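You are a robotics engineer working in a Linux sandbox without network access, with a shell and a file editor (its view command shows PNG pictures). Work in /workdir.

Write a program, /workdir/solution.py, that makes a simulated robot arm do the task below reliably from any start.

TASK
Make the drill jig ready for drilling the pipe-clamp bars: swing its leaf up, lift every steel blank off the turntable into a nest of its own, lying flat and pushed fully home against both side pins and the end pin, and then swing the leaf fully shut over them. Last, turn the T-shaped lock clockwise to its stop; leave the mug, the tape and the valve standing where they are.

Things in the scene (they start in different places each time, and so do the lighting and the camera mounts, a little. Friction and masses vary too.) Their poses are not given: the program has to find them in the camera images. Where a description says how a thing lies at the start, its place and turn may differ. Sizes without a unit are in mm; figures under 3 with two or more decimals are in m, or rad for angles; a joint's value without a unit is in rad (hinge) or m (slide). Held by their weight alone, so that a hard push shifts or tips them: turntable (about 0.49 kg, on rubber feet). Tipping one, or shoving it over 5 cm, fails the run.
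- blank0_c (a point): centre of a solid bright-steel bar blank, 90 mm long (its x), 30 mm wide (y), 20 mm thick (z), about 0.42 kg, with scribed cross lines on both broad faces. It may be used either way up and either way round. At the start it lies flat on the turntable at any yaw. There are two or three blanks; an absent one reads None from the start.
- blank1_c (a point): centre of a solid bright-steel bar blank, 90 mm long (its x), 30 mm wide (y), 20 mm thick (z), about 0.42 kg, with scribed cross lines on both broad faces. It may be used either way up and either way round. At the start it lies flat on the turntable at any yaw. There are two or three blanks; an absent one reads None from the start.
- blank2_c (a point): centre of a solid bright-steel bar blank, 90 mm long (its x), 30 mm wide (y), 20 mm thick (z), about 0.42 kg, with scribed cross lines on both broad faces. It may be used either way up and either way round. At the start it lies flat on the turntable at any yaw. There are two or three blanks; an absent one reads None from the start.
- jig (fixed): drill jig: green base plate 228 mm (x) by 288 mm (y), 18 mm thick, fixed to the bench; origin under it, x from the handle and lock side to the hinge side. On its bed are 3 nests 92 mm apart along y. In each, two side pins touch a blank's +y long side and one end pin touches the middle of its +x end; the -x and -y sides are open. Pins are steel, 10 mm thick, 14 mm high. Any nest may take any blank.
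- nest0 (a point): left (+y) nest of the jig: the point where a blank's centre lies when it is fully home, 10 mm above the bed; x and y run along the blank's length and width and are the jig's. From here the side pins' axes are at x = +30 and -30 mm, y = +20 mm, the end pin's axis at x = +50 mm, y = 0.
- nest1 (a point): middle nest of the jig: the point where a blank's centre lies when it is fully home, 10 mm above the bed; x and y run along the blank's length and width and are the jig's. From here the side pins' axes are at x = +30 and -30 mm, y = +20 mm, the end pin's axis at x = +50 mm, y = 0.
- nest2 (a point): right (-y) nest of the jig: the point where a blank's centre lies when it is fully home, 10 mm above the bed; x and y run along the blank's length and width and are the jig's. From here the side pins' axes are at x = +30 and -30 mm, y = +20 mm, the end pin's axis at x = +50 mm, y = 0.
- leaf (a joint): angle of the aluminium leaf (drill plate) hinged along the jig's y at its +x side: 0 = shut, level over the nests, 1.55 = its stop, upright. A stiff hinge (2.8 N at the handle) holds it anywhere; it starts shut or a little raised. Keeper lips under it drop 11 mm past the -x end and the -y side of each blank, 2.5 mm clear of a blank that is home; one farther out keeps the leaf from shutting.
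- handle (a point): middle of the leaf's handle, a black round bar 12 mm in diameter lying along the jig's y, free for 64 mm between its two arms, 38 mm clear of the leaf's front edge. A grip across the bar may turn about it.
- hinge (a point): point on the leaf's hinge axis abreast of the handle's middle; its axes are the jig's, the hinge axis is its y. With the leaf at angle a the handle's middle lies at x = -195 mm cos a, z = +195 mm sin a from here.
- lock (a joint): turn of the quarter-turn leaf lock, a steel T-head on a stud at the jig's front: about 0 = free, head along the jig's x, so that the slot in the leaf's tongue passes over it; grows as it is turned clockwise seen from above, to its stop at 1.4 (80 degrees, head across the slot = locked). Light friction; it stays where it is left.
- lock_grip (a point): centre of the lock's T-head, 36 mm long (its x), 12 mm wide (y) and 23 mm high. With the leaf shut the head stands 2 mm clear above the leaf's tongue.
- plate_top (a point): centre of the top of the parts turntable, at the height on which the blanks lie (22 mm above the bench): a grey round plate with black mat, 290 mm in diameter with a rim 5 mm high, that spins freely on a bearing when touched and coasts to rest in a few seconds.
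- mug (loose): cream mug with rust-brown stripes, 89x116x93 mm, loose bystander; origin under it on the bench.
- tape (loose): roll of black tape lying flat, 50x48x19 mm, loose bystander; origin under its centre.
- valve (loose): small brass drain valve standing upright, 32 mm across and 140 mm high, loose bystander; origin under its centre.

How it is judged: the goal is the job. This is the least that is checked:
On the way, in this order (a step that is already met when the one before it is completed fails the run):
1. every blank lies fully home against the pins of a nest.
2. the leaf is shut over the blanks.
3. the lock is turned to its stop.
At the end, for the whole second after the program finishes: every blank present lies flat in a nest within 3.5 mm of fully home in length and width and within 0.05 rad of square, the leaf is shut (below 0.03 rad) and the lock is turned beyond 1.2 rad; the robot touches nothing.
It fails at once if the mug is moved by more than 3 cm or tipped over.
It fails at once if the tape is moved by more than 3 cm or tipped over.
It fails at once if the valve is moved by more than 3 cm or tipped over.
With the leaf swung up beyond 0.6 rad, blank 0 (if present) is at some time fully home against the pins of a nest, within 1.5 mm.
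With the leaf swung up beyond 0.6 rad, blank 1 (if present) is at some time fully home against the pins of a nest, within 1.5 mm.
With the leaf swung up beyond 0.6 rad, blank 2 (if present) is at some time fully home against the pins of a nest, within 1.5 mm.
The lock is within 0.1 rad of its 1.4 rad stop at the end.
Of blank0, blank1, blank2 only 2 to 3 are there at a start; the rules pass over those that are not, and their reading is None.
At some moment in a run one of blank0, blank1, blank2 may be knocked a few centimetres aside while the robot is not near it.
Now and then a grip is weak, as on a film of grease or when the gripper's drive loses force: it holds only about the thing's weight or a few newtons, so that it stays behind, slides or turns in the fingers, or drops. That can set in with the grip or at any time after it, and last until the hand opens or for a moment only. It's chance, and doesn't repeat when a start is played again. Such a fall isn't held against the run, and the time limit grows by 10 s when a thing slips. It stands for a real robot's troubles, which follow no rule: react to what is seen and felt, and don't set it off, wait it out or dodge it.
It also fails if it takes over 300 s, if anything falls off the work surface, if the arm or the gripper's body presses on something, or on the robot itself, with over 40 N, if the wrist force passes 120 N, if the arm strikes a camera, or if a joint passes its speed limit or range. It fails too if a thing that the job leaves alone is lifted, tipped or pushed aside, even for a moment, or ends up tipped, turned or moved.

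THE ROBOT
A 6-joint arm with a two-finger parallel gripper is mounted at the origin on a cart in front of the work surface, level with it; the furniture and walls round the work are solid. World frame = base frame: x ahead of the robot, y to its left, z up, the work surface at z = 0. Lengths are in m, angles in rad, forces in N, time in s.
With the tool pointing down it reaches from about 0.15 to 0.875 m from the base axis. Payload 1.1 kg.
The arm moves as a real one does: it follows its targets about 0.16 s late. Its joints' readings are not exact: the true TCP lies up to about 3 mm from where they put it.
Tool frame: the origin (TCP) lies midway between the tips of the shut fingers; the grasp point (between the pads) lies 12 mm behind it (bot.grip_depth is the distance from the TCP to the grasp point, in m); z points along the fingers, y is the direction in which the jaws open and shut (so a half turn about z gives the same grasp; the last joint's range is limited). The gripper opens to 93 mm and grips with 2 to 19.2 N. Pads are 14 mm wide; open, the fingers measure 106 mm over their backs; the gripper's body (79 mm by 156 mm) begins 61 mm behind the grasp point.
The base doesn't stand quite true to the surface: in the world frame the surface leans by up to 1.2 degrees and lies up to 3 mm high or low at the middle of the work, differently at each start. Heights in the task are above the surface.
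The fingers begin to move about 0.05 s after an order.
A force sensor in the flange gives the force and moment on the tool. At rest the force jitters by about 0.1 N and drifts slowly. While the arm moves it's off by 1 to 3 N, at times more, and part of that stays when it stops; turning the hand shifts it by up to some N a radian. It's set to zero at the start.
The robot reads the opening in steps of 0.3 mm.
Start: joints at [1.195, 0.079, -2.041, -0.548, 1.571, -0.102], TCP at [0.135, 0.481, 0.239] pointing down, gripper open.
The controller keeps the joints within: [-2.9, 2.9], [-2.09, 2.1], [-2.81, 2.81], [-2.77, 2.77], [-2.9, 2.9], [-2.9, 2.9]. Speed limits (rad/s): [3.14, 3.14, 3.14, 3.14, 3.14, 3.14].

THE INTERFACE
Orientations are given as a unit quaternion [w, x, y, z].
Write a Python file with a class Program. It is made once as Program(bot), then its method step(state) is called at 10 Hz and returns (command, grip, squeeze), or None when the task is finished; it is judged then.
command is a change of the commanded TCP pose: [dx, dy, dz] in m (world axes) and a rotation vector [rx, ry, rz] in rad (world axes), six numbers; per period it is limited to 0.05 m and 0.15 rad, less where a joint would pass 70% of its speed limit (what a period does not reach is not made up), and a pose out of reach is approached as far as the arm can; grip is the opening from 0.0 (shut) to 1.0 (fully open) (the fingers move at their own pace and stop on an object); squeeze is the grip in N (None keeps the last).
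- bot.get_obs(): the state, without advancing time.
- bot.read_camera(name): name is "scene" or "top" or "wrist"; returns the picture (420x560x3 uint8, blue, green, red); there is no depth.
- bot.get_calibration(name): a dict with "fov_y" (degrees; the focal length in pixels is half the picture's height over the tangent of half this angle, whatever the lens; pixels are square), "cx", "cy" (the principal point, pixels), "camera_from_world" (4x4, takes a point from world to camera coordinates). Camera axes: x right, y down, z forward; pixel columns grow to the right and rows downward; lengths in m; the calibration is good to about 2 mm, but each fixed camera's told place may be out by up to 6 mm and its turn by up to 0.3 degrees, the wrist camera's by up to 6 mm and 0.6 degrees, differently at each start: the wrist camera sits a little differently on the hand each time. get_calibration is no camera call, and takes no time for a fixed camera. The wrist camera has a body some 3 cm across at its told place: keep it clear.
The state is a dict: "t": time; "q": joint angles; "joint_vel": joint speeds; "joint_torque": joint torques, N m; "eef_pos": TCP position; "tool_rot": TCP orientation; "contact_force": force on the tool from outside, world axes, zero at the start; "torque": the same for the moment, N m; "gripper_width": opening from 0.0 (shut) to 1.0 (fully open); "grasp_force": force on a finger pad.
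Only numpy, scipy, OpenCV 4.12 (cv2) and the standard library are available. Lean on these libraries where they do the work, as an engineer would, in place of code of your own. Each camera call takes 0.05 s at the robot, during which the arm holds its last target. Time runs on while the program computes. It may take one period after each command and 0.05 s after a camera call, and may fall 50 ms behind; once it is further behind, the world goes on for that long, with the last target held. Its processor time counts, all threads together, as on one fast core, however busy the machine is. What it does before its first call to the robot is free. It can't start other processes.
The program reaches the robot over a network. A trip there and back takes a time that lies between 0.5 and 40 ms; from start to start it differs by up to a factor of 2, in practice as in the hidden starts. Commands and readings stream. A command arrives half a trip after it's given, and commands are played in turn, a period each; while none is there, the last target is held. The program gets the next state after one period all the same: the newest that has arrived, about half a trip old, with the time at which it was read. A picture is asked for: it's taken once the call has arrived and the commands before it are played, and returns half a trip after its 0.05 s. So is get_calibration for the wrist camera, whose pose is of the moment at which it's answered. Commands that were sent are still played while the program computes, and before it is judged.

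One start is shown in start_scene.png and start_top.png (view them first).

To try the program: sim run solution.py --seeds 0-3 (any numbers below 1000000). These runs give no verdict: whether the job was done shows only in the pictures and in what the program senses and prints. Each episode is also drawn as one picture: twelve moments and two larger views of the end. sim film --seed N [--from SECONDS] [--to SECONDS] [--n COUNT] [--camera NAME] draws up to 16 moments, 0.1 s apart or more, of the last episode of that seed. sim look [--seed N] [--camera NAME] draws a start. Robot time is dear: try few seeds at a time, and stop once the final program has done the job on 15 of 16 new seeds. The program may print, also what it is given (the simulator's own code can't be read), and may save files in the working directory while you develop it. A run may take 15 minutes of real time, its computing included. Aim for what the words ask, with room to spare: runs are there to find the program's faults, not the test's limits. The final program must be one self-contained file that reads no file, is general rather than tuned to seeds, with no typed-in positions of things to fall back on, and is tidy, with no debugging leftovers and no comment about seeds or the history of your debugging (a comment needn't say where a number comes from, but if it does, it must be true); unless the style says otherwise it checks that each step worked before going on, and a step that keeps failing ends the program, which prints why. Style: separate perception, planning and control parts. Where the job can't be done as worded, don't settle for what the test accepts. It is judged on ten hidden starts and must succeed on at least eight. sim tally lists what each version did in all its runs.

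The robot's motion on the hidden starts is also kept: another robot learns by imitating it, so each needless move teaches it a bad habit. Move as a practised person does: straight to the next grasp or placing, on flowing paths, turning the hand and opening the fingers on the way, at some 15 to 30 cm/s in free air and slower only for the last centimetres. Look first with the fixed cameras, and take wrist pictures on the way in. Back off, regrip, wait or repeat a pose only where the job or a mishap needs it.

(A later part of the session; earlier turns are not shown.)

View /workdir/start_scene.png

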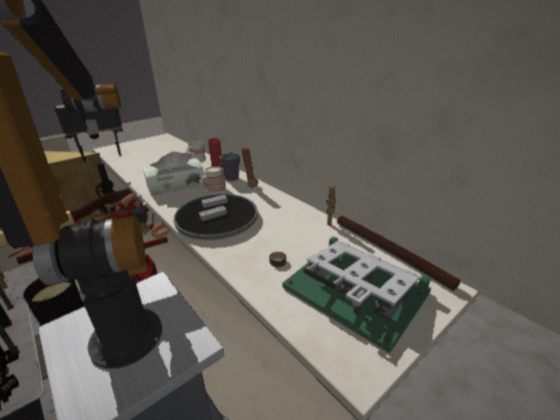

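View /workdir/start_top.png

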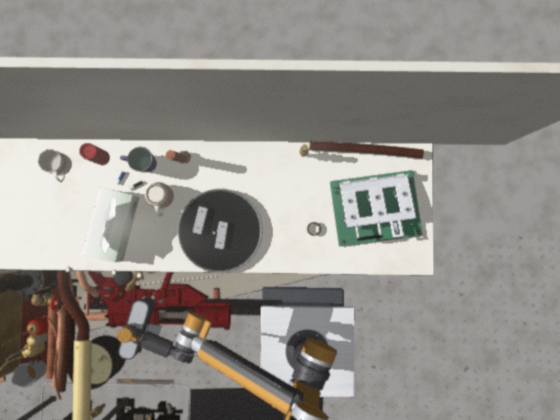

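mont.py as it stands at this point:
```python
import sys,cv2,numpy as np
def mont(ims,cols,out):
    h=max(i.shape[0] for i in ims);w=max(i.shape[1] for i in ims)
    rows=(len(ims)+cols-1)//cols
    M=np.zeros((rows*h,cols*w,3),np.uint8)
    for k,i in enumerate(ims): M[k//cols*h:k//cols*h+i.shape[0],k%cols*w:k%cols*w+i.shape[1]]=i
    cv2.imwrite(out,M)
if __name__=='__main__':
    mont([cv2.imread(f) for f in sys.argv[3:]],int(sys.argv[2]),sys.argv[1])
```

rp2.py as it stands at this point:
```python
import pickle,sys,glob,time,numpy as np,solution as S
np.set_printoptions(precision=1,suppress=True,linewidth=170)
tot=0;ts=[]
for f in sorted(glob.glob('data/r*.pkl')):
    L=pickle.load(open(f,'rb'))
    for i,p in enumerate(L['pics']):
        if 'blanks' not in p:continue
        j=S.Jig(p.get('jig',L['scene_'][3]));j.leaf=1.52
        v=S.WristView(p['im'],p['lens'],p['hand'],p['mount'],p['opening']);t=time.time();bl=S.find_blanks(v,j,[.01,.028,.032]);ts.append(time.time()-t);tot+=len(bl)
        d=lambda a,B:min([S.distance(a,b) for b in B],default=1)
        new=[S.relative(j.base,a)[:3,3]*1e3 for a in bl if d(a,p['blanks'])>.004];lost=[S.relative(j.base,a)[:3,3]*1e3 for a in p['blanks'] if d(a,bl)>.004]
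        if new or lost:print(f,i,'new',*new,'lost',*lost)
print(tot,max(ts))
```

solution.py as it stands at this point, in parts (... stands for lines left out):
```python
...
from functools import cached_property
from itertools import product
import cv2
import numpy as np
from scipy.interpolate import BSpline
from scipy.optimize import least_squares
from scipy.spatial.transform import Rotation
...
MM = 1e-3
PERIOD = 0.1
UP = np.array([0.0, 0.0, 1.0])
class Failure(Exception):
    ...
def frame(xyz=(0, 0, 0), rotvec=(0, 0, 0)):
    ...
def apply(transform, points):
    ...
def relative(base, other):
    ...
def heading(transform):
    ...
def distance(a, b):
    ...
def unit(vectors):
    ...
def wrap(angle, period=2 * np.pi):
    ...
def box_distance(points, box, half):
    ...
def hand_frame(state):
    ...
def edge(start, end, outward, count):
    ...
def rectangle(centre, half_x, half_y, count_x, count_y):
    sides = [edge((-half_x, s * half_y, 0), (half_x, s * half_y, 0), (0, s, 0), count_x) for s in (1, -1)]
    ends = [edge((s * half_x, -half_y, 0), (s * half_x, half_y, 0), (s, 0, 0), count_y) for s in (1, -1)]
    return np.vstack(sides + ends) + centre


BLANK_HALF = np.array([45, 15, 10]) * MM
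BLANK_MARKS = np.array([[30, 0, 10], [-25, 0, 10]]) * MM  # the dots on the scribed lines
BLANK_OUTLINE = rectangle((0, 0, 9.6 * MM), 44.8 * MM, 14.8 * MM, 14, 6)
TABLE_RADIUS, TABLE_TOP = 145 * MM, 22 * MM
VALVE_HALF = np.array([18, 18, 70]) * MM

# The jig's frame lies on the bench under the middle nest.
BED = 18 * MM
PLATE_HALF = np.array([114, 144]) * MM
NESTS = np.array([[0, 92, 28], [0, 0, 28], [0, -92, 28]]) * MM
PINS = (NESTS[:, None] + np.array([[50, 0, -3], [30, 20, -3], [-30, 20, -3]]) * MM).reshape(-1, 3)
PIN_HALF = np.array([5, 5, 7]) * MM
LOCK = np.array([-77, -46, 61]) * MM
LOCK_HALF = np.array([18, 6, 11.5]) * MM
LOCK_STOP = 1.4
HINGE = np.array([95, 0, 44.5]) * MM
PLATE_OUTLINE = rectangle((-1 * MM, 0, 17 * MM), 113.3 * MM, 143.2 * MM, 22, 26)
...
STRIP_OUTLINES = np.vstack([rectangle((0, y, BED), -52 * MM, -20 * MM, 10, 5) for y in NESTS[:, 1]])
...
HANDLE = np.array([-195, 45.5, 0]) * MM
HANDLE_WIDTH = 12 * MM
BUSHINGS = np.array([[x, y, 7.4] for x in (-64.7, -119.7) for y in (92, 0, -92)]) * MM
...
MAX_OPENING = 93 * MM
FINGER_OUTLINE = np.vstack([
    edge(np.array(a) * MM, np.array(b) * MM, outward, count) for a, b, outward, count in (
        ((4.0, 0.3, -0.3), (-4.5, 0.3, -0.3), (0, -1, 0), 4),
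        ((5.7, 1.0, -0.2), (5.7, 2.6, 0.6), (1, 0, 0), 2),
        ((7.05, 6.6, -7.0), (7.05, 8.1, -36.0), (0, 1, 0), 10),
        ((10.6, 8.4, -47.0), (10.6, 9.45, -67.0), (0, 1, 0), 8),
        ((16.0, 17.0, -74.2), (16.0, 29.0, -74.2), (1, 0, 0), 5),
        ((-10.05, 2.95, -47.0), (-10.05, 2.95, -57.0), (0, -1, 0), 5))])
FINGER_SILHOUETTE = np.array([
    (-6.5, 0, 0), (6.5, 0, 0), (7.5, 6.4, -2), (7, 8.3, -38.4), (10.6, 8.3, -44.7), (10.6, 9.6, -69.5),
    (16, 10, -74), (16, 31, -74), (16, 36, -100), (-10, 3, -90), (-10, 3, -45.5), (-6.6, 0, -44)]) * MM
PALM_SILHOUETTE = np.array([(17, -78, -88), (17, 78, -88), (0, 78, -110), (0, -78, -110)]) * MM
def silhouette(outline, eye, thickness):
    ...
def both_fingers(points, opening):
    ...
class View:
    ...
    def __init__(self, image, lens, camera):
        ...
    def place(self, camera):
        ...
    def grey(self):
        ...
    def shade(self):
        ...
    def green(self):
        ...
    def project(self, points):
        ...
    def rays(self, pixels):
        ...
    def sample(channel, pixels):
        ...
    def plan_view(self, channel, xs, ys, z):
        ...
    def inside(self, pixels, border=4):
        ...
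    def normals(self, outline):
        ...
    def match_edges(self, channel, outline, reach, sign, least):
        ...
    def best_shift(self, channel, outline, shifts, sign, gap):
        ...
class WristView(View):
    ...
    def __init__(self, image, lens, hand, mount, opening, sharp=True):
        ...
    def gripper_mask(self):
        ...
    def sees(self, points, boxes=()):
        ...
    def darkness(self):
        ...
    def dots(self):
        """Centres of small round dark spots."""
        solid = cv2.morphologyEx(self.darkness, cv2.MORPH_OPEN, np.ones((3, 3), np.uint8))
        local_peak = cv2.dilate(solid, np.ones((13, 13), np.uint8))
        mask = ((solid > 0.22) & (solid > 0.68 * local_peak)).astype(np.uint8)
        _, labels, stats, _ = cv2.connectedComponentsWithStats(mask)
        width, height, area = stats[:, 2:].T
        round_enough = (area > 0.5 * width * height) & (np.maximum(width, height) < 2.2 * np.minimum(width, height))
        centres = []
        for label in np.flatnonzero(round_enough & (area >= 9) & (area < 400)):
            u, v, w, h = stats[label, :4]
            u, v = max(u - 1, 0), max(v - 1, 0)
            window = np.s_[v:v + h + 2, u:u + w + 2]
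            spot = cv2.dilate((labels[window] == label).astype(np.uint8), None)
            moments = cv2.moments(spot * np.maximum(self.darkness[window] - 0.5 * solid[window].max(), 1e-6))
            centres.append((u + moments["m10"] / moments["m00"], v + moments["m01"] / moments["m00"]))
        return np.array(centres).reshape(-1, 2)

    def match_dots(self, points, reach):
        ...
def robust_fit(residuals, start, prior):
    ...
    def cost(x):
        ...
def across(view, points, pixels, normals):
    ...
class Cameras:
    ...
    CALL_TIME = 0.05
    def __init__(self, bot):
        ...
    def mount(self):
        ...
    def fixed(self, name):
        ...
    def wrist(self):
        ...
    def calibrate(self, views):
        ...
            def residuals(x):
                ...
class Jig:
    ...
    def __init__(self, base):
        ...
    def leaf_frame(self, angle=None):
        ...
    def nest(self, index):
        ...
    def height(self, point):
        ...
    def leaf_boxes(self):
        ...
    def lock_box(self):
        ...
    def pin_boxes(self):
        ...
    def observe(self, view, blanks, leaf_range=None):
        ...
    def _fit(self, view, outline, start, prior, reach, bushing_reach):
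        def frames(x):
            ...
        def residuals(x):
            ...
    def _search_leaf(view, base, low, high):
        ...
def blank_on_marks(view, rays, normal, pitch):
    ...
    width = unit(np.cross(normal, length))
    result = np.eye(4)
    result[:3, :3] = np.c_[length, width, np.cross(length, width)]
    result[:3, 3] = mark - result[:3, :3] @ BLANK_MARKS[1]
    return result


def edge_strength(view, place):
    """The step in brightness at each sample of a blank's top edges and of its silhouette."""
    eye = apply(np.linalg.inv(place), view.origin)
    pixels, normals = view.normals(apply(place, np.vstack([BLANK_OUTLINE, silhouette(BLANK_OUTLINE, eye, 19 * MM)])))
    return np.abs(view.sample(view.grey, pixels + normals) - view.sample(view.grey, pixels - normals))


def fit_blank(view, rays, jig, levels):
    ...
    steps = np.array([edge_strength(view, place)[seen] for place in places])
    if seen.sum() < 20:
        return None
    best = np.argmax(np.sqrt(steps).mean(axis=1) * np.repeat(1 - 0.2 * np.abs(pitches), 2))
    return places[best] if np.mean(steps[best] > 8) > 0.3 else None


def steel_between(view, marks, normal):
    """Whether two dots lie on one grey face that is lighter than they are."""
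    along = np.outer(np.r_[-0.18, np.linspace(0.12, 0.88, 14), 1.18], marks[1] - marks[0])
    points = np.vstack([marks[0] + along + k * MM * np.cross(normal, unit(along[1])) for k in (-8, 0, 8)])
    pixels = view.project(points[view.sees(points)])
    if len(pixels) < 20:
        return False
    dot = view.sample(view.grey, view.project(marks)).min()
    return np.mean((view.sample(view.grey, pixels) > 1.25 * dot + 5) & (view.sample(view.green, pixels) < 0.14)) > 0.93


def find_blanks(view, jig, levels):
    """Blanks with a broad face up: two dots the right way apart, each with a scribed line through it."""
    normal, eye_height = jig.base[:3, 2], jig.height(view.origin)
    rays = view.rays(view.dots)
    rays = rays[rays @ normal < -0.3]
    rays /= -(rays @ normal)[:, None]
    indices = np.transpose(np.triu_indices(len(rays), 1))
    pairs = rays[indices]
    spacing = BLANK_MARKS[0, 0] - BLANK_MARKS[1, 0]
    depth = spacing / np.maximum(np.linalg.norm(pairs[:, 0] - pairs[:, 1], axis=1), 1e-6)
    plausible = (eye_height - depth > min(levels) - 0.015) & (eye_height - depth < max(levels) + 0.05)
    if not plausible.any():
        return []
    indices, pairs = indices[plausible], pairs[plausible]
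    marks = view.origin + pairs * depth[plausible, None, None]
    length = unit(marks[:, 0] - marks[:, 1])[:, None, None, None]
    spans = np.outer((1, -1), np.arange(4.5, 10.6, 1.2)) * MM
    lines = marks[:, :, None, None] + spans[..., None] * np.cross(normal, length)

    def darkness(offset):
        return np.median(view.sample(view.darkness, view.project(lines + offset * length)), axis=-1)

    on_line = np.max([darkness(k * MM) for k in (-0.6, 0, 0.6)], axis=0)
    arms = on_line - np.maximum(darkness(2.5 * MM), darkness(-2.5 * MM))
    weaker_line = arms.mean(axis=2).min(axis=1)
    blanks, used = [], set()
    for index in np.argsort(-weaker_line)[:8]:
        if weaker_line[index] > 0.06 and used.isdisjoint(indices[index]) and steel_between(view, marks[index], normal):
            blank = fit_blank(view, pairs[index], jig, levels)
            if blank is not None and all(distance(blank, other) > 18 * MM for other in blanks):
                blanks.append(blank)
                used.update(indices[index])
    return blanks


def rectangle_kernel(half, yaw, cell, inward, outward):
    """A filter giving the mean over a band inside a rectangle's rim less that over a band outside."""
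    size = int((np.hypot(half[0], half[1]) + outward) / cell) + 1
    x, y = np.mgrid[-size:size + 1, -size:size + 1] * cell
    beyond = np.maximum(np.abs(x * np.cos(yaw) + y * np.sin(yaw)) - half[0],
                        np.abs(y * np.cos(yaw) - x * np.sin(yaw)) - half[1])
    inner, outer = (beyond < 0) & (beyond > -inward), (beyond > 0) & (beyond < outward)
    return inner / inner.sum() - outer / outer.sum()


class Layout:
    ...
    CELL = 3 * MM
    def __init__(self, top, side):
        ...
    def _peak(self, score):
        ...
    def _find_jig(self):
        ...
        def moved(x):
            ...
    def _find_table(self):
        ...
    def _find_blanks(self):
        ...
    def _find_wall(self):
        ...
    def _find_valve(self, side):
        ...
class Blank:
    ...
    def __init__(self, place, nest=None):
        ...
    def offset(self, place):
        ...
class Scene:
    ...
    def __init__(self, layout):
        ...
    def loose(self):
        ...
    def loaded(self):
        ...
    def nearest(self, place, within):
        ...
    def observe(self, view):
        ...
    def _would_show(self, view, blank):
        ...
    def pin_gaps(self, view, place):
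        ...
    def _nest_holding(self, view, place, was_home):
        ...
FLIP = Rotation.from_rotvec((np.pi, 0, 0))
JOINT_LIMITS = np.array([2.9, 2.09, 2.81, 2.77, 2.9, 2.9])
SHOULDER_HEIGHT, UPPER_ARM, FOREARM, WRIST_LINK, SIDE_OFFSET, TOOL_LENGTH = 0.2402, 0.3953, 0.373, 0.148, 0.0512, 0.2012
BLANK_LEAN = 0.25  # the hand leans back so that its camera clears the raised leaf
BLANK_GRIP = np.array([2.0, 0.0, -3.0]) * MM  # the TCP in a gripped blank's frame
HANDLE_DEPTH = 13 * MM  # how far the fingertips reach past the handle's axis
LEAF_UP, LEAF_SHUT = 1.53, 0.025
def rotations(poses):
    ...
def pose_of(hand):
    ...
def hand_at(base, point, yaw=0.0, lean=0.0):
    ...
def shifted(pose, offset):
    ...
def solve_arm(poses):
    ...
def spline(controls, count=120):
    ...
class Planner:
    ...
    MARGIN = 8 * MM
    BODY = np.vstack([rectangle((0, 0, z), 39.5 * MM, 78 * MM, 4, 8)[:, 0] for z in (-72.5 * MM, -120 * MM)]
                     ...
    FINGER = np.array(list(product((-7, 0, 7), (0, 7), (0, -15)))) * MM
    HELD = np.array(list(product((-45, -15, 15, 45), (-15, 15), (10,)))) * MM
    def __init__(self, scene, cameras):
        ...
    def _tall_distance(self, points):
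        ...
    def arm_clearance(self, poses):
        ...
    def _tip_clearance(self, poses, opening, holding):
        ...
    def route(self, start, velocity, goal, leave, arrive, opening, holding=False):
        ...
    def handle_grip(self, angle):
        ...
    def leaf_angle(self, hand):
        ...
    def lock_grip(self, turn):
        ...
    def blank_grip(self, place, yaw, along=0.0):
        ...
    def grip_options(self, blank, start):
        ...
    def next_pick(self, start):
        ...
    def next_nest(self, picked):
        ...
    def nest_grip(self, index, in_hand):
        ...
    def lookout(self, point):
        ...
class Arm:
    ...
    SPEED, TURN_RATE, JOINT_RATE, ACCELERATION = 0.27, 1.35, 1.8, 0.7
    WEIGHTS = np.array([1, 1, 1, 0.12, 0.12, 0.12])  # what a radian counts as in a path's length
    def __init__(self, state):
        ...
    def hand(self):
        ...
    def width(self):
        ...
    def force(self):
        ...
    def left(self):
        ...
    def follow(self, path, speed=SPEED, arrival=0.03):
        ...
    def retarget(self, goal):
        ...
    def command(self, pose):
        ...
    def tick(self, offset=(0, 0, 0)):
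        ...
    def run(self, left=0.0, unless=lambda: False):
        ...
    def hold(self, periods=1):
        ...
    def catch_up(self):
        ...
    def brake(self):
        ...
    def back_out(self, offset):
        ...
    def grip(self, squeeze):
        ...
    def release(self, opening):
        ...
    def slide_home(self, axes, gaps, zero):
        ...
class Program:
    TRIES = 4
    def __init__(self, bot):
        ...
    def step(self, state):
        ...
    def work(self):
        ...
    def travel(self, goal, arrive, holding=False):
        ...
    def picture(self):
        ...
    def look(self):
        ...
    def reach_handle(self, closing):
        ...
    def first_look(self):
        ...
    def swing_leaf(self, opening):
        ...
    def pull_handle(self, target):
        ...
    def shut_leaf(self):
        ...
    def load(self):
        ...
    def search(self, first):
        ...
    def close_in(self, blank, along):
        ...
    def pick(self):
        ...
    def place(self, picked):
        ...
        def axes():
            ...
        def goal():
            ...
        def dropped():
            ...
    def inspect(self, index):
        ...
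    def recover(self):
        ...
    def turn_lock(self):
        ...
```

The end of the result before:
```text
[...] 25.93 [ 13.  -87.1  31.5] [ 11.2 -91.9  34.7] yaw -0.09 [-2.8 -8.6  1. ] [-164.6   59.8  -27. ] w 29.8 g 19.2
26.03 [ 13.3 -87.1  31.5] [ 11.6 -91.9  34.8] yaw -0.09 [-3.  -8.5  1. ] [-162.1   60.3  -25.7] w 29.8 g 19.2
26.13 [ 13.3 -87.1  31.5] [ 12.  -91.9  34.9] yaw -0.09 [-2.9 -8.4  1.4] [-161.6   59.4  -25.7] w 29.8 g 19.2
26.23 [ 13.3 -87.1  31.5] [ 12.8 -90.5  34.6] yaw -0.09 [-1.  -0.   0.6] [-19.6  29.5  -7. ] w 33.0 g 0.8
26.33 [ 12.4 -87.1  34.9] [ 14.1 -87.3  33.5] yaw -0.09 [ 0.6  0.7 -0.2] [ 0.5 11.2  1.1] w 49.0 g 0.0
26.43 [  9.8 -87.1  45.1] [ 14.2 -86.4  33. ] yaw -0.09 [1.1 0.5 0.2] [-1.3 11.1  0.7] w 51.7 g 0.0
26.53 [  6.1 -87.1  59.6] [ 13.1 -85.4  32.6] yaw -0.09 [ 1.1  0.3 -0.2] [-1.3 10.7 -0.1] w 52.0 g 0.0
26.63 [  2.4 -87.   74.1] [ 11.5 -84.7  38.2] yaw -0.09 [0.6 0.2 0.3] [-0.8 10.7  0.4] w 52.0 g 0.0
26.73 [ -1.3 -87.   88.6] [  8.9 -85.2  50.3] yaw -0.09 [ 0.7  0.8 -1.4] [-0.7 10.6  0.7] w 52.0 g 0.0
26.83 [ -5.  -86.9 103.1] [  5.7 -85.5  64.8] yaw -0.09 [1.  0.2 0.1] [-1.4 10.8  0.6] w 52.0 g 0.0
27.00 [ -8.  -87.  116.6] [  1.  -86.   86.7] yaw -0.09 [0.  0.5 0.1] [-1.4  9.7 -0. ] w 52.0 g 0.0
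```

```bash
cd /workdir && cp solution.py v7.py && cat > e1.py <<'E'
exec(open('ed.py').read())
rep('''BLANK_OUTLINE = rectangle((0, 0, 9.6 * MM), 44.8 * MM, 14.8 * MM, 14, 6)
''','''BLANK_OUTLINE = rectangle((0, 0, 9.6 * MM), 44.8 * MM, 14.8 * MM, 24, 8)
BLANK_SIDES, BLANK_ENDS = BLANK_OUTLINE[:48].reshape(2, -1, 3, 3), BLANK_OUTLINE[48:].reshape(2, -1, 3, 3)
EDGEWISE_HALF = BLANK_HALF[[0, 2, 1]]  # a blank that stands on a narrow side
EDGEWISE_OUTLINE = rectangle((0, 0, 14.6 * MM), 44.8 * MM, 9.8 * MM, 18, 6)
''')
rep('''        return np.array(centres).reshape(-1, 2)
''','''        return np.array([(u, v) for u, v in centres if not self.gripper_mask[int(v), int(u)]]).reshape(-1, 2)
''')
between('def edge_strength(','def steel_between(','''def edge_contrast(view, outline):
    """The step in log brightness across each edge sample."""
    pixels, normals = view.normals(outline)
    return np.abs(view.sample(view.shade, pixels + 1.5 * normals) - view.sample(view.shade, pixels - 1.5 * normals))


def blank_pitch(view, place, normal):
    """A blank's pitch, from how its long edges converge in the picture; 0 unless it is plain to see."""
    planes = []
    for side in apply(place, BLANK_SIDES):
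        side = side[view.sees(side[:, 0])]
        pixels = view.match_edges(view.shade, side, 3, 0, 0.06)[1] if len(side) else side
        if len(pixels) < 12:
            return 0.0
        along, start = cv2.fitLine(pixels.astype(np.float32), cv2.DIST_WELSCH, 0.5, 0.01, 0.001).reshape(2, 2)
        if np.sum(np.abs((pixels - start) @ (along[1], -along[0])) < 0.4) < 11:
            return 0.0
        planes.append(np.cross(*view.rays(np.array([start, start + 50 * along]))))
    length = unit(np.cross(*planes))
    pitch = np.arcsin(length @ normal) * np.sign(length @ place[:3, 0])
    return pitch if 0.115 < abs(pitch) < 0.6 else 0.0


def fit_blank(view, rays, normal, expected):
    """The blank whose dots lie on two rays; None if too few of its edges are there.

    The dots are not centred, so the ends tell which way round it lies. Where they leave that in
    doubt, it is taken to lie as the blank that was `expected` there.
    """
    place = blank_on_marks(view, rays, normal, 0.0)
    if np.linalg.norm(place[:3, 3] - view.origin) < 0.245:
        place = blank_on_marks(view, rays, normal, blank_pitch(view, place, normal))
    other = place @ frame((BLANK_MARKS[:, 0].sum(), 0, 0))
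    eye = apply(np.linalg.inv(place), view.origin)

    def contrast(candidate, outline):
        lower = silhouette(outline, eye, 19 * MM)
        return np.maximum(edge_contrast(view, apply(candidate, outline)), edge_contrast(view, apply(candidate, lower)))

    evidence = sum(0.15 * np.sign(known[:3, 0] @ place[:3, 0]) for known in expected if distance(known, place) < 0.015)
    for end in BLANK_ENDS:
        end = end[view.sees(apply(place, end[:, 0])) & view.sees(apply(other, end[:, 0]))]
        if len(end) > 2:
            first, second = (min(np.median(edge_contrast(view, apply(way, end))), 0.3) for way in (place, other))
            evidence += first - second
    if evidence < 0:
        place = other @ frame(rotvec=np.pi * UP)
        eye = apply(np.linalg.inv(place), view.origin)
    outline = BLANK_OUTLINE[view.sees(apply(place, BLANK_OUTLINE[:, 0]))]
    return place if len(outline) > 30 and np.mean(contrast(place, outline) > 0.06) > 0.45 else None


''')
rep('def find_blanks(view, jig, levels):','def find_blanks(view, jig, levels, expected):')
rep('fit_blank(view, pairs[index], jig, levels)','fit_blank(view, pairs[index], normal, expected)')
rep('''def rectangle_kernel(''','''def find_edgewise(view, jig, level_at):
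    """The likeliest blank that stands on a narrow side, or None. Its top is a plain grey rectangle.

    Each straight line in the picture is tried as a part of a long edge that starts at a corner.
    """
    lines = cv2.createLineSegmentDetector().detect(view.grey.astype(np.uint8))[0]
    if lines is None:
        return None
    eye = apply(np.linalg.inv(jig.base), view.origin)
    rays = (view.rays(lines.reshape(-1, 2)) @ jig.base[:3, :3]).reshape(-1, 2, 3)
    rays = np.vstack([rays, rays[:, ::-1]])
    places = []
    for level, side in product((0.0, BED, TABLE_TOP), (1, -1)):
        ends = eye + rays * (level + 2 * EDGEWISE_HALF[2] - eye[2]) / np.minimum(rays[..., 2:], -0.3)
        lengths, along = np.linalg.norm(ends[:, 1] - ends[:, 0], axis=1), unit(ends[:, 1] - ends[:, 0])
        axes = np.stack([along, np.cross(UP, along), np.broadcast_to(UP, along.shape)], axis=2)
        centres = ends[:, 0] + axes @ (EDGEWISE_HALF * (0.98, 0.98 * side, -1))
        frames = np.tile(np.eye(4), (len(ends), 1, 1))
        frames[:, :3, :3], frames[:, :3, 3] = axes, centres
        frames = jig.base @ frames[(lengths > 0.035) & (lengths < 0.095)]
        places += [place for place in frames if level_at(place[:3, 3]) == level]
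    if not places:
        return None
    turns, centres = np.array(places)[:, :3, :3], np.array(places)[:, :3, 3]
    steps = np.arange(-6, 2.1, 0.5)
    across_edge = EDGEWISE_OUTLINE[:, None, 0] + steps[:, None] * (EDGEWISE_OUTLINE[:, None, 2] - EDGEWISE_OUTLINE[:, None, 0])
    points = np.einsum("nij,esj->nesi", turns, across_edge) + centres[:, None, None]
    pixels = view.project(points)
    profiles = np.median(view.sample(view.shade, pixels).reshape(len(places), -1, 6, len(steps)), axis=2)
    rim, inner = np.ptp(profiles[..., steps > -2.1], axis=2), np.ptp(profiles[..., steps < -2.4], axis=2)
    parts = np.sort(np.minimum(rim - 1.5 * inner, 0.25), axis=1)
    scores = parts[:, 1:].mean(axis=1) * (parts[:, 1] > 0.04) * (parts[:, 0] > -0.2)
    colours = np.median(view.sample(view.image, pixels[:, :, 0]), axis=1)
    grey = (np.ptp(colours, axis=1) < 0.09 * colours.max(axis=1)) & (colours.min(axis=1) > 55)
    scores *= grey & (view.sees(points[:, :, -1], jig.leaf_boxes()).mean(axis=1) > 0.85)
    best = np.argmax(scores)
    DBG.append((scores[best], parts[best], colours[best]))
    return places[best] if scores[best] > 0.05 else None


def rectangle_kernel(''')
save()
E
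python3 e1.py; cat > t6.py <<'E'
import pickle,sys,glob,time,numpy as np,cv2,solution as S
from solution import *
np.set_printoptions(precision=2,suppress=True,linewidth=190)
S.DBG=[];ts=[]
for f in sorted(glob.glob('data/r*.pkl')):
    L=pickle.load(open(f,'rb'));tb=L['scene_'][0]
    for i,p in enumerate(L['pics']):
        if 'blanks' not in p:continue
        J=p.get('jig',L['scene_'][3]);j=S.Jig(J);j.leaf=1.52
        v=S.WristView(p['im'],p['lens'],p['hand'],p['mount'],p['opening'])
        def lv(q):
            if np.all(np.abs(((q-J[:3,3])@J[:3,:3])[:2])<PLATE_HALF):return BED
            return TABLE_TOP if np.linalg.norm(q[:2]-tb)<TABLE_RADIUS else 0.
        v.shade;v.gripper_mask;t=time.time();b=find_edgewise(v,j,lv);ts.append(time.time()-t)
        if b is not None:
            l=relative(J,b);print(f[5:13],i,l[:3,3]*1e3,'%.2f'%heading(l),'near %.0f'%(1e3*min([distance(b,o) for o in p['blanks']],default=1)),'%.3f'%S.DBG[-1][0],*S.DBG[-1][1:])
print(len(ts),np.mean(ts),max(ts))
E
python3 t6.py
```

```text
r3654523 21 [ -47.81 -176.6    15.  ] -3.09 near 98 0.239 [0.07 0.17 0.25 0.25 0.25 0.25 0.25 0.25] [213.5 215.5 210. ]
r3654523 23 [ -42.78 -173.97   15.  ] -3.09 near 1000 0.248 [0.17 0.24 0.25 0.25 0.25 0.25 0.25 0.25] [198. 201. 195.]
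r3654523 24 [ -47.91 -175.12   15.  ] -3.09 near 67 0.220 [0.14 0.15 0.17 0.22 0.25 0.25 0.25 0.25] [189.5 193.  186. ]
r3674878 20 [-25.83 186.    15.  ] -0.65 near 1000 0.214 [0.14 0.15 0.16 0.19 0.25 0.25 0.25 0.25] [187. 191. 193.]
r3674878 21 [-25.64 186.16  15.  ] -0.65 near 98 0.205 [0.11 0.13 0.13 0.17 0.25 0.25 0.25 0.25] [196.  200.  202.5]
r3674878 22 [-30.55 189.09  15.  ] 2.49 near 101 0.219 [0.04 0.17 0.19 0.2  0.22 0.25 0.25 0.25] [180.  183.5 186. ]
r3674878 23 [-25.89 186.23  15.  ] 2.49 near 1000 0.211 [0.13 0.15 0.16 0.17 0.25 0.25 0.25 0.25] [188. 191. 194.]
r3674878 25 [-29.5  164.88  15.  ] -0.65 near 80 0.248 [-0.03  0.24  0.25  0.25  0.25  0.25  0.25  0.25] [62.5 64.  63. ]
268 0.039685485967949255 0.09639763832092285
```

```bash
cd /workdir && cat > t7.py <<'E'
import pickle,glob,numpy as np,cv2,solution as S
from solution import *
from mont import mont
np.set_printoptions(precision=3,suppress=True,linewidth=190)
ims=[];done=[]
for f in sorted(glob.glob('data/r*.pkl'))+sorted(glob.glob('data/start*.pkl')):
    L=pickle.load(open(f,'rb'))
    try:V=[View(L[n][0],L[n][1],np.linalg.inv(L[n][1]['camera_from_world'])) for n in('top','scene')]
    except Exception as e:print(f,list(L) if isinstance(L,dict) else type(L));continue
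    l=Layout(*V)
    if any(np.allclose(l.table,d,atol=1e-4) for d in done):continue
    done.append(l.table)
    print(f,l.table,'wall-table %.3f'%(l.wall-l.table[0]),'r',np.array([np.linalg.norm(b[:2,3]-l.table) for b in l.blanks]),getattr(l,'tape',None))
    xs=np.arange(.8,.2,-.0015);ys=l.table[1]/2+l.jig[1,3]/2+np.arange(.6,-.6,-.0015)
    im=V[0].plan_view(V[0].image,xs,ys,.06).copy();P=lambda p:(int((ys[0]-p[1])/.0015),int((xs[0]-p[0])/.0015))
    cv2.circle(im,P(l.table),int(.18/.0015),(0,0,255));cv2.circle(im,P(l.valve),10,(0,255,255))
    if hasattr(l,'tape'):cv2.circle(im,P(l.tape),20,(255,0,0),2)
    ims.append(cv2.resize(im,(560,280)))
mont(ims,4,'m1.png')
E
python3 t7.py; cat > rp2.py <<'E'
import pickle,sys,glob,time,numpy as np,solution as S
np.set_printoptions(precision=1,suppress=True,linewidth=170)
tot=0;ts=[]
for f in sorted(glob.glob('data/r*.pkl')):
    L=pickle.load(open(f,'rb'))
    for i,p in enumerate(L['pics']):
        j=S.Jig(p.get('jig',L['scene_'][3]));j.leaf=1.52
        v=S.WristView(p['im'],p['lens'],p['hand'],p['mount'],p['opening']);t=time.time()
        if abs(p['opening']-.03)<.003:
            for b in S.find_blanks(v,j,[j.height(p['hand'][:3,3])+.003],[]):
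                h=S.relative(p['hand'],b);pit=np.arctan(h[2,0]/h[0,0])
                if abs(h[0,3]+.0025)>.002 or abs(pit-.25)>.05:print('    ',f[5:13],i,'held',h[:3,3]*1e3,'%.2f'%pit)
        if 'blanks' not in p:continue
        bl=S.find_blanks(v,j,[.01,.028,.032],[]);ts.append(time.time()-t);tot+=len(bl)
        d=lambda a,B:min([S.distance(a,b) for b in B],default=1)
        new=[S.relative(j.base,a)[:3,3]*1e3 for a in bl if d(a,p['blanks'])>.004];lost=[S.relative(j.base,a)[:3,3]*1e3 for a in p['blanks'] if d(a,bl)>.004]
        if new or lost:print(f[5:13],i,'new',*new,'lost',*lost)
print(tot,max(ts))
E
python3 rp2.py
```

View /workdir/m1.png

```text
data/r3060350.pkl [0.519 0.14 ] wall-table 0.205 r [0.095 0.056 0.082] None
data/r3242062.pkl [0.549 0.182] wall-table 0.180 r [0.066 0.068 0.067] None
data/r3245375.pkl [0.462 0.179] wall-table 0.251 r [0.078 0.074 0.058] None
data/r3283068.pkl [ 0.492 -0.13 ] wall-table 0.223 r [0.081 0.051] None
data/r3286361.pkl [0.465 0.278] wall-table 0.246 r [0.045 0.082 0.074] None
data/r3479123.pkl [ 0.441 -0.214] wall-table 0.278 r [0.074 0.074 0.071] None
data/r3482906.pkl [0.498 0.308] wall-table 0.226 r [0.066 0.068 0.069] None
data/r3512649.pkl [ 0.423 -0.178] wall-table 0.303 r [0.072 0.068] None
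data/r3523201.pkl [0.486 0.194] wall-table 0.234 r [0.088 0.028] None
data/r3644688.pkl [ 0.423 -0.223] wall-table 0.298 r [0.079 0.066 0.066] None
data/r3654523.pkl [ 0.411 -0.181] wall-table 0.313 r [0.07  0.058] None
data/r3674878.pkl [0.432 0.266] wall-table 0.284 r [0.08  0.038] None
data/r3762678.pkl [0.534 0.257] wall-table 0.194 r [0.094 0.075 0.039] None
data/start6.pkl [0.51 0.17] wall-table 0.209 r [0.08  0.043] None
data/start8.pkl [ 0.402 -0.295] wall-table 0.323 r [0.079 0.061] None
r3060350 9 new lost [-137.4  352.7   31.5]
     r3060350 11 held [ 0.5  0.  -2.4] 0.23
r3245375 10 new lost [15.8 90.4 64.3]
r3245375 19 new lost [14.9 -2.  69.8]
r3245375 20 new lost [16.4  0.9 78.6]
r3283068 3 new [  12.5 -437.3   33.7] lost [   9.4 -447.2   25.9]
r3283068 9 new [  4.8 -92.   34.2] lost [  3.1 -91.8  29. ]
r3283068 10 new [  4.4 -92.   33.9] lost [  2.9 -91.8  28.9] [-54.  -95.8  33.5]
     r3283068 11 held [-1.3 -0.2 -3.4] 0.10
r3283068 12 new [ 8.3 -0.  35. ] lost [ 6.5  0.2 29.3]
r3283068 13 new [ 8.2  0.  33.9] lost [ 6.8  0.1 29.3] [-48.9   0.9  34.3]
     r3283068 14 held [-0.  -0.1 -6.7] 0.08
r3283068 15 new [  9.  -91.9  34.4] lost [  7.4 -91.7  29. ]
r3283068 16 new [  9.4 -92.2  37.6] lost [  7.6 -91.8  30.5]
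     r3283068 17 held [ 0.8 -0.  -6.9] 0.08
r3283068 18 new lost [  6.8 -91.8  29.6]
r3283068 19 new [  8.6 -92.   35.3] lost [  6.4 -91.7  28. ]
     r3283068 20 held [ 1.8  0.  -9. ] 0.08
r3283068 21 new [  8.8 -92.   35.2] lost [  7.1 -91.7  29.3]
r3283068 22 new [  8.6 -92.1  32.4] lost [  7.4 -91.9  28.5] [-31.  -94.3  69.3]
     r3283068 23 held [ 0.9  0.  -8.4] 0.09
r3283068 24 new [  8.7 -92.   34.2] lost [  7.1 -91.7  29.1]
r3283068 28 new [ 13.7 -91.8  32.8] lost [ 12.1 -91.5  27.3] [-37.6 -93.3  24.4]
     r3283068 29 held [ 1.8 -0.  -9.5] 0.10
r3283068 30 new [ 7.1 -0.3 34.8] lost [ 5.5 -0.1 29.7]
r3283068 31 new [ 7.4 -0.4 35.5] lost [ 5.9 -0.2 30.6]
     r3283068 32 held [-0.9 -0.2 -4.8] 0.10
r3283068 33 new [ 7.3 -0.  33.6] lost [ 6.   0.2 29.3]
r3283068 34 new [ 7.2  0.  34. ] lost [ 5.7  0.3 28.9] [-50.6  -2.9  23.3]
     r3283068 35 held [ 1.2  0.  -7.7] 0.10
r3283068 36 new [  8.5 -92.   33.9] lost [  7.  -91.8  28.8]
r3283068 37 new [  8.4 -92.1  35.1] lost [  7.  -92.   30.6] [-40.1 -96.2  47.3]
     r3283068 38 held [ 0.1 -0.  -5.6] 0.11
     r3286361 17 held [ 0.4  0.1 -3.7] 0.25
r3286361 19 new [ -0.1 -92.8  26.7] lost
     r3286361 24 held [ 0.7  0.1 -3.6] 0.24
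     r3286361 24 held [ 15.2 -62.7  18.8] 0.24
r3286361 26 new [ -0.  -92.4  27.8] lost
r3286361 28 new lost [16.2 72.2 68.1]
r3286361 29 new [-0.1  0.1 29.2] [  0.2 -96.1  29.2] lost
r3479123 11 new [-126.2 -381.8   36.8] lost
r3482906 8 new [-135.1  607.1   29.4] lost [-137.1  602.5   29.5]
r3488208 8 new [-92.6 497.3  28.7] lost
     r3488208 15 held [ 0.2 -0.  -3.8] 0.25
r3488208 16 new lost [-0.1 -0.2 29.4]
r3644688 5 new lost [-60.9 -59.2  61.9]
r3644688 8 new [-60.2 -71.1  38.1] lost [-63.1 -71.1  27.9]
r3644688 13 new lost [-75.9   4.3   8.8]
r3644688 19 new [-60.  -71.1  39. ] lost [-64.5 -70.5  24.5]
r3654523 10 new lost [ -43.7 -165.1   60.1]
r3654523 13 new [ -61.9 -176.3    7.5] lost [ -60.2 -176.4   11.2]
r3654523 20 new lost [  0.1 -93.2  26.6]
r3654523 22 new lost [  0.2 -93.8  25.6]
r3762678 5 new [-22.2  43.1  27.8] lost [-27.   41.8  27.8]
r3762678 15 new [ 10.1 -92.1  34.9] lost [  8.4 -92.1  28. ]
r3762678 16 new [ 10.5 -92.1  36.5] lost [  8.7 -92.1  28.5]
r3762678 17 new [ 10.  -92.1  34.1] lost [  8.  -91.8  26.2]
r3762678 19 new [ 11.6 -92.8  34.4] lost [ 10.1 -92.7  28.4]
r3762678 20 new [ 11.4 -92.7  34. ] lost [  5.2 -92.7  29.1]
r3762678 22 new [ 11.7 -92.7  35.3] lost [  4.8 -92.6  28.2]
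r3762678 27 new [ 11.5 -92.8  35.6] lost [  9.1 -92.6  25.8]
r3762678 30 new [ 11.9 -92.9  35.5] lost [ 10.3 -92.7  28.7]
r3762678 31 new [ 11.8 -92.8  35. ] lost [ 10.6 -92.7  30. ]
r3762678 32 new [  9.5 -92.5  26.2] lost [  4.5 -92.6  26.2]
     r3762678 33 held [ 3.8 -0.3 -3.3] 0.26
r3762678 34 new [  6.5 -92.3  35.5] lost [  5.1 -92.2  29.7]
r3762678 35 new [  6.3 -92.3  35.1] lost [  5.2 -92.2  30.7]
r3762678 38 new [  6.4 -92.7  34.8] lost [  4.8 -92.6  28.6]
r3762678 39 new [  6.5 -92.7  36.1] lost [  4.9 -92.6  28.9]
r3762678 43 new [ 10.9 -92.1  37. ] lost [  9.1 -91.9  28.9]
r3762678 44 new [ 11.5 -92.2  39.1] lost [  9.7 -92.   29.9]
r3762678 45 new [ 10.7 -92.   34. ] lost [  8.7 -91.8  26.3]
r3762678 47 new [ 12.3 -92.7  36. ] lost [ 10.5 -92.6  28.4]
r3762678 48 new [ 12.1 -92.8  34.9] lost [ 10.7 -92.7  29.1]
r3762678 49 new [ 12.6 -92.9  37.2] lost [ 10.  -92.5  26.3]
r3762678 51 new [  6.5 -92.8  34.4] lost [  5.1 -92.7  28.7]
r3762678 52 new [  6.8 -92.7  35.4] lost [  5.3 -92.6  28.9]
r3762678 55 new [ 12.1 -92.6  36.2] lost [  5.3 -92.6  28.6]
r3762678 56 new [ 11.8 -92.6  35.2] lost [ 10.3 -92.5  29.1]
r3762678 57 new [ 11.8 -92.5  35.4] lost [  9.5 -92.2  26.3]
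r3762678 59 new [  6.5 -92.2  34.5] lost [  5.  -92.1  28.5]
r3762678 60 new [  6.8 -92.3  35.7] lost [  5.3 -92.1  29.2]
r3762678 62 new [  6.5 -92.1  34. ] lost [  4.5 -91.9  26.9]
r3762678 63 new [  1.7 -92.1  34.2] lost [ -0.3 -91.8  27. ]
r3762678 67 new [-10.6 207.9  10.3] lost [-15.2 209.6  10.4]
r3762678 77 new [  6.6 -92.1  36.1] [-0.  92.  28.3] lost [  5.  -95.2  30. ] [-5.  92.  28.3]
319 0.03020334243774414
```

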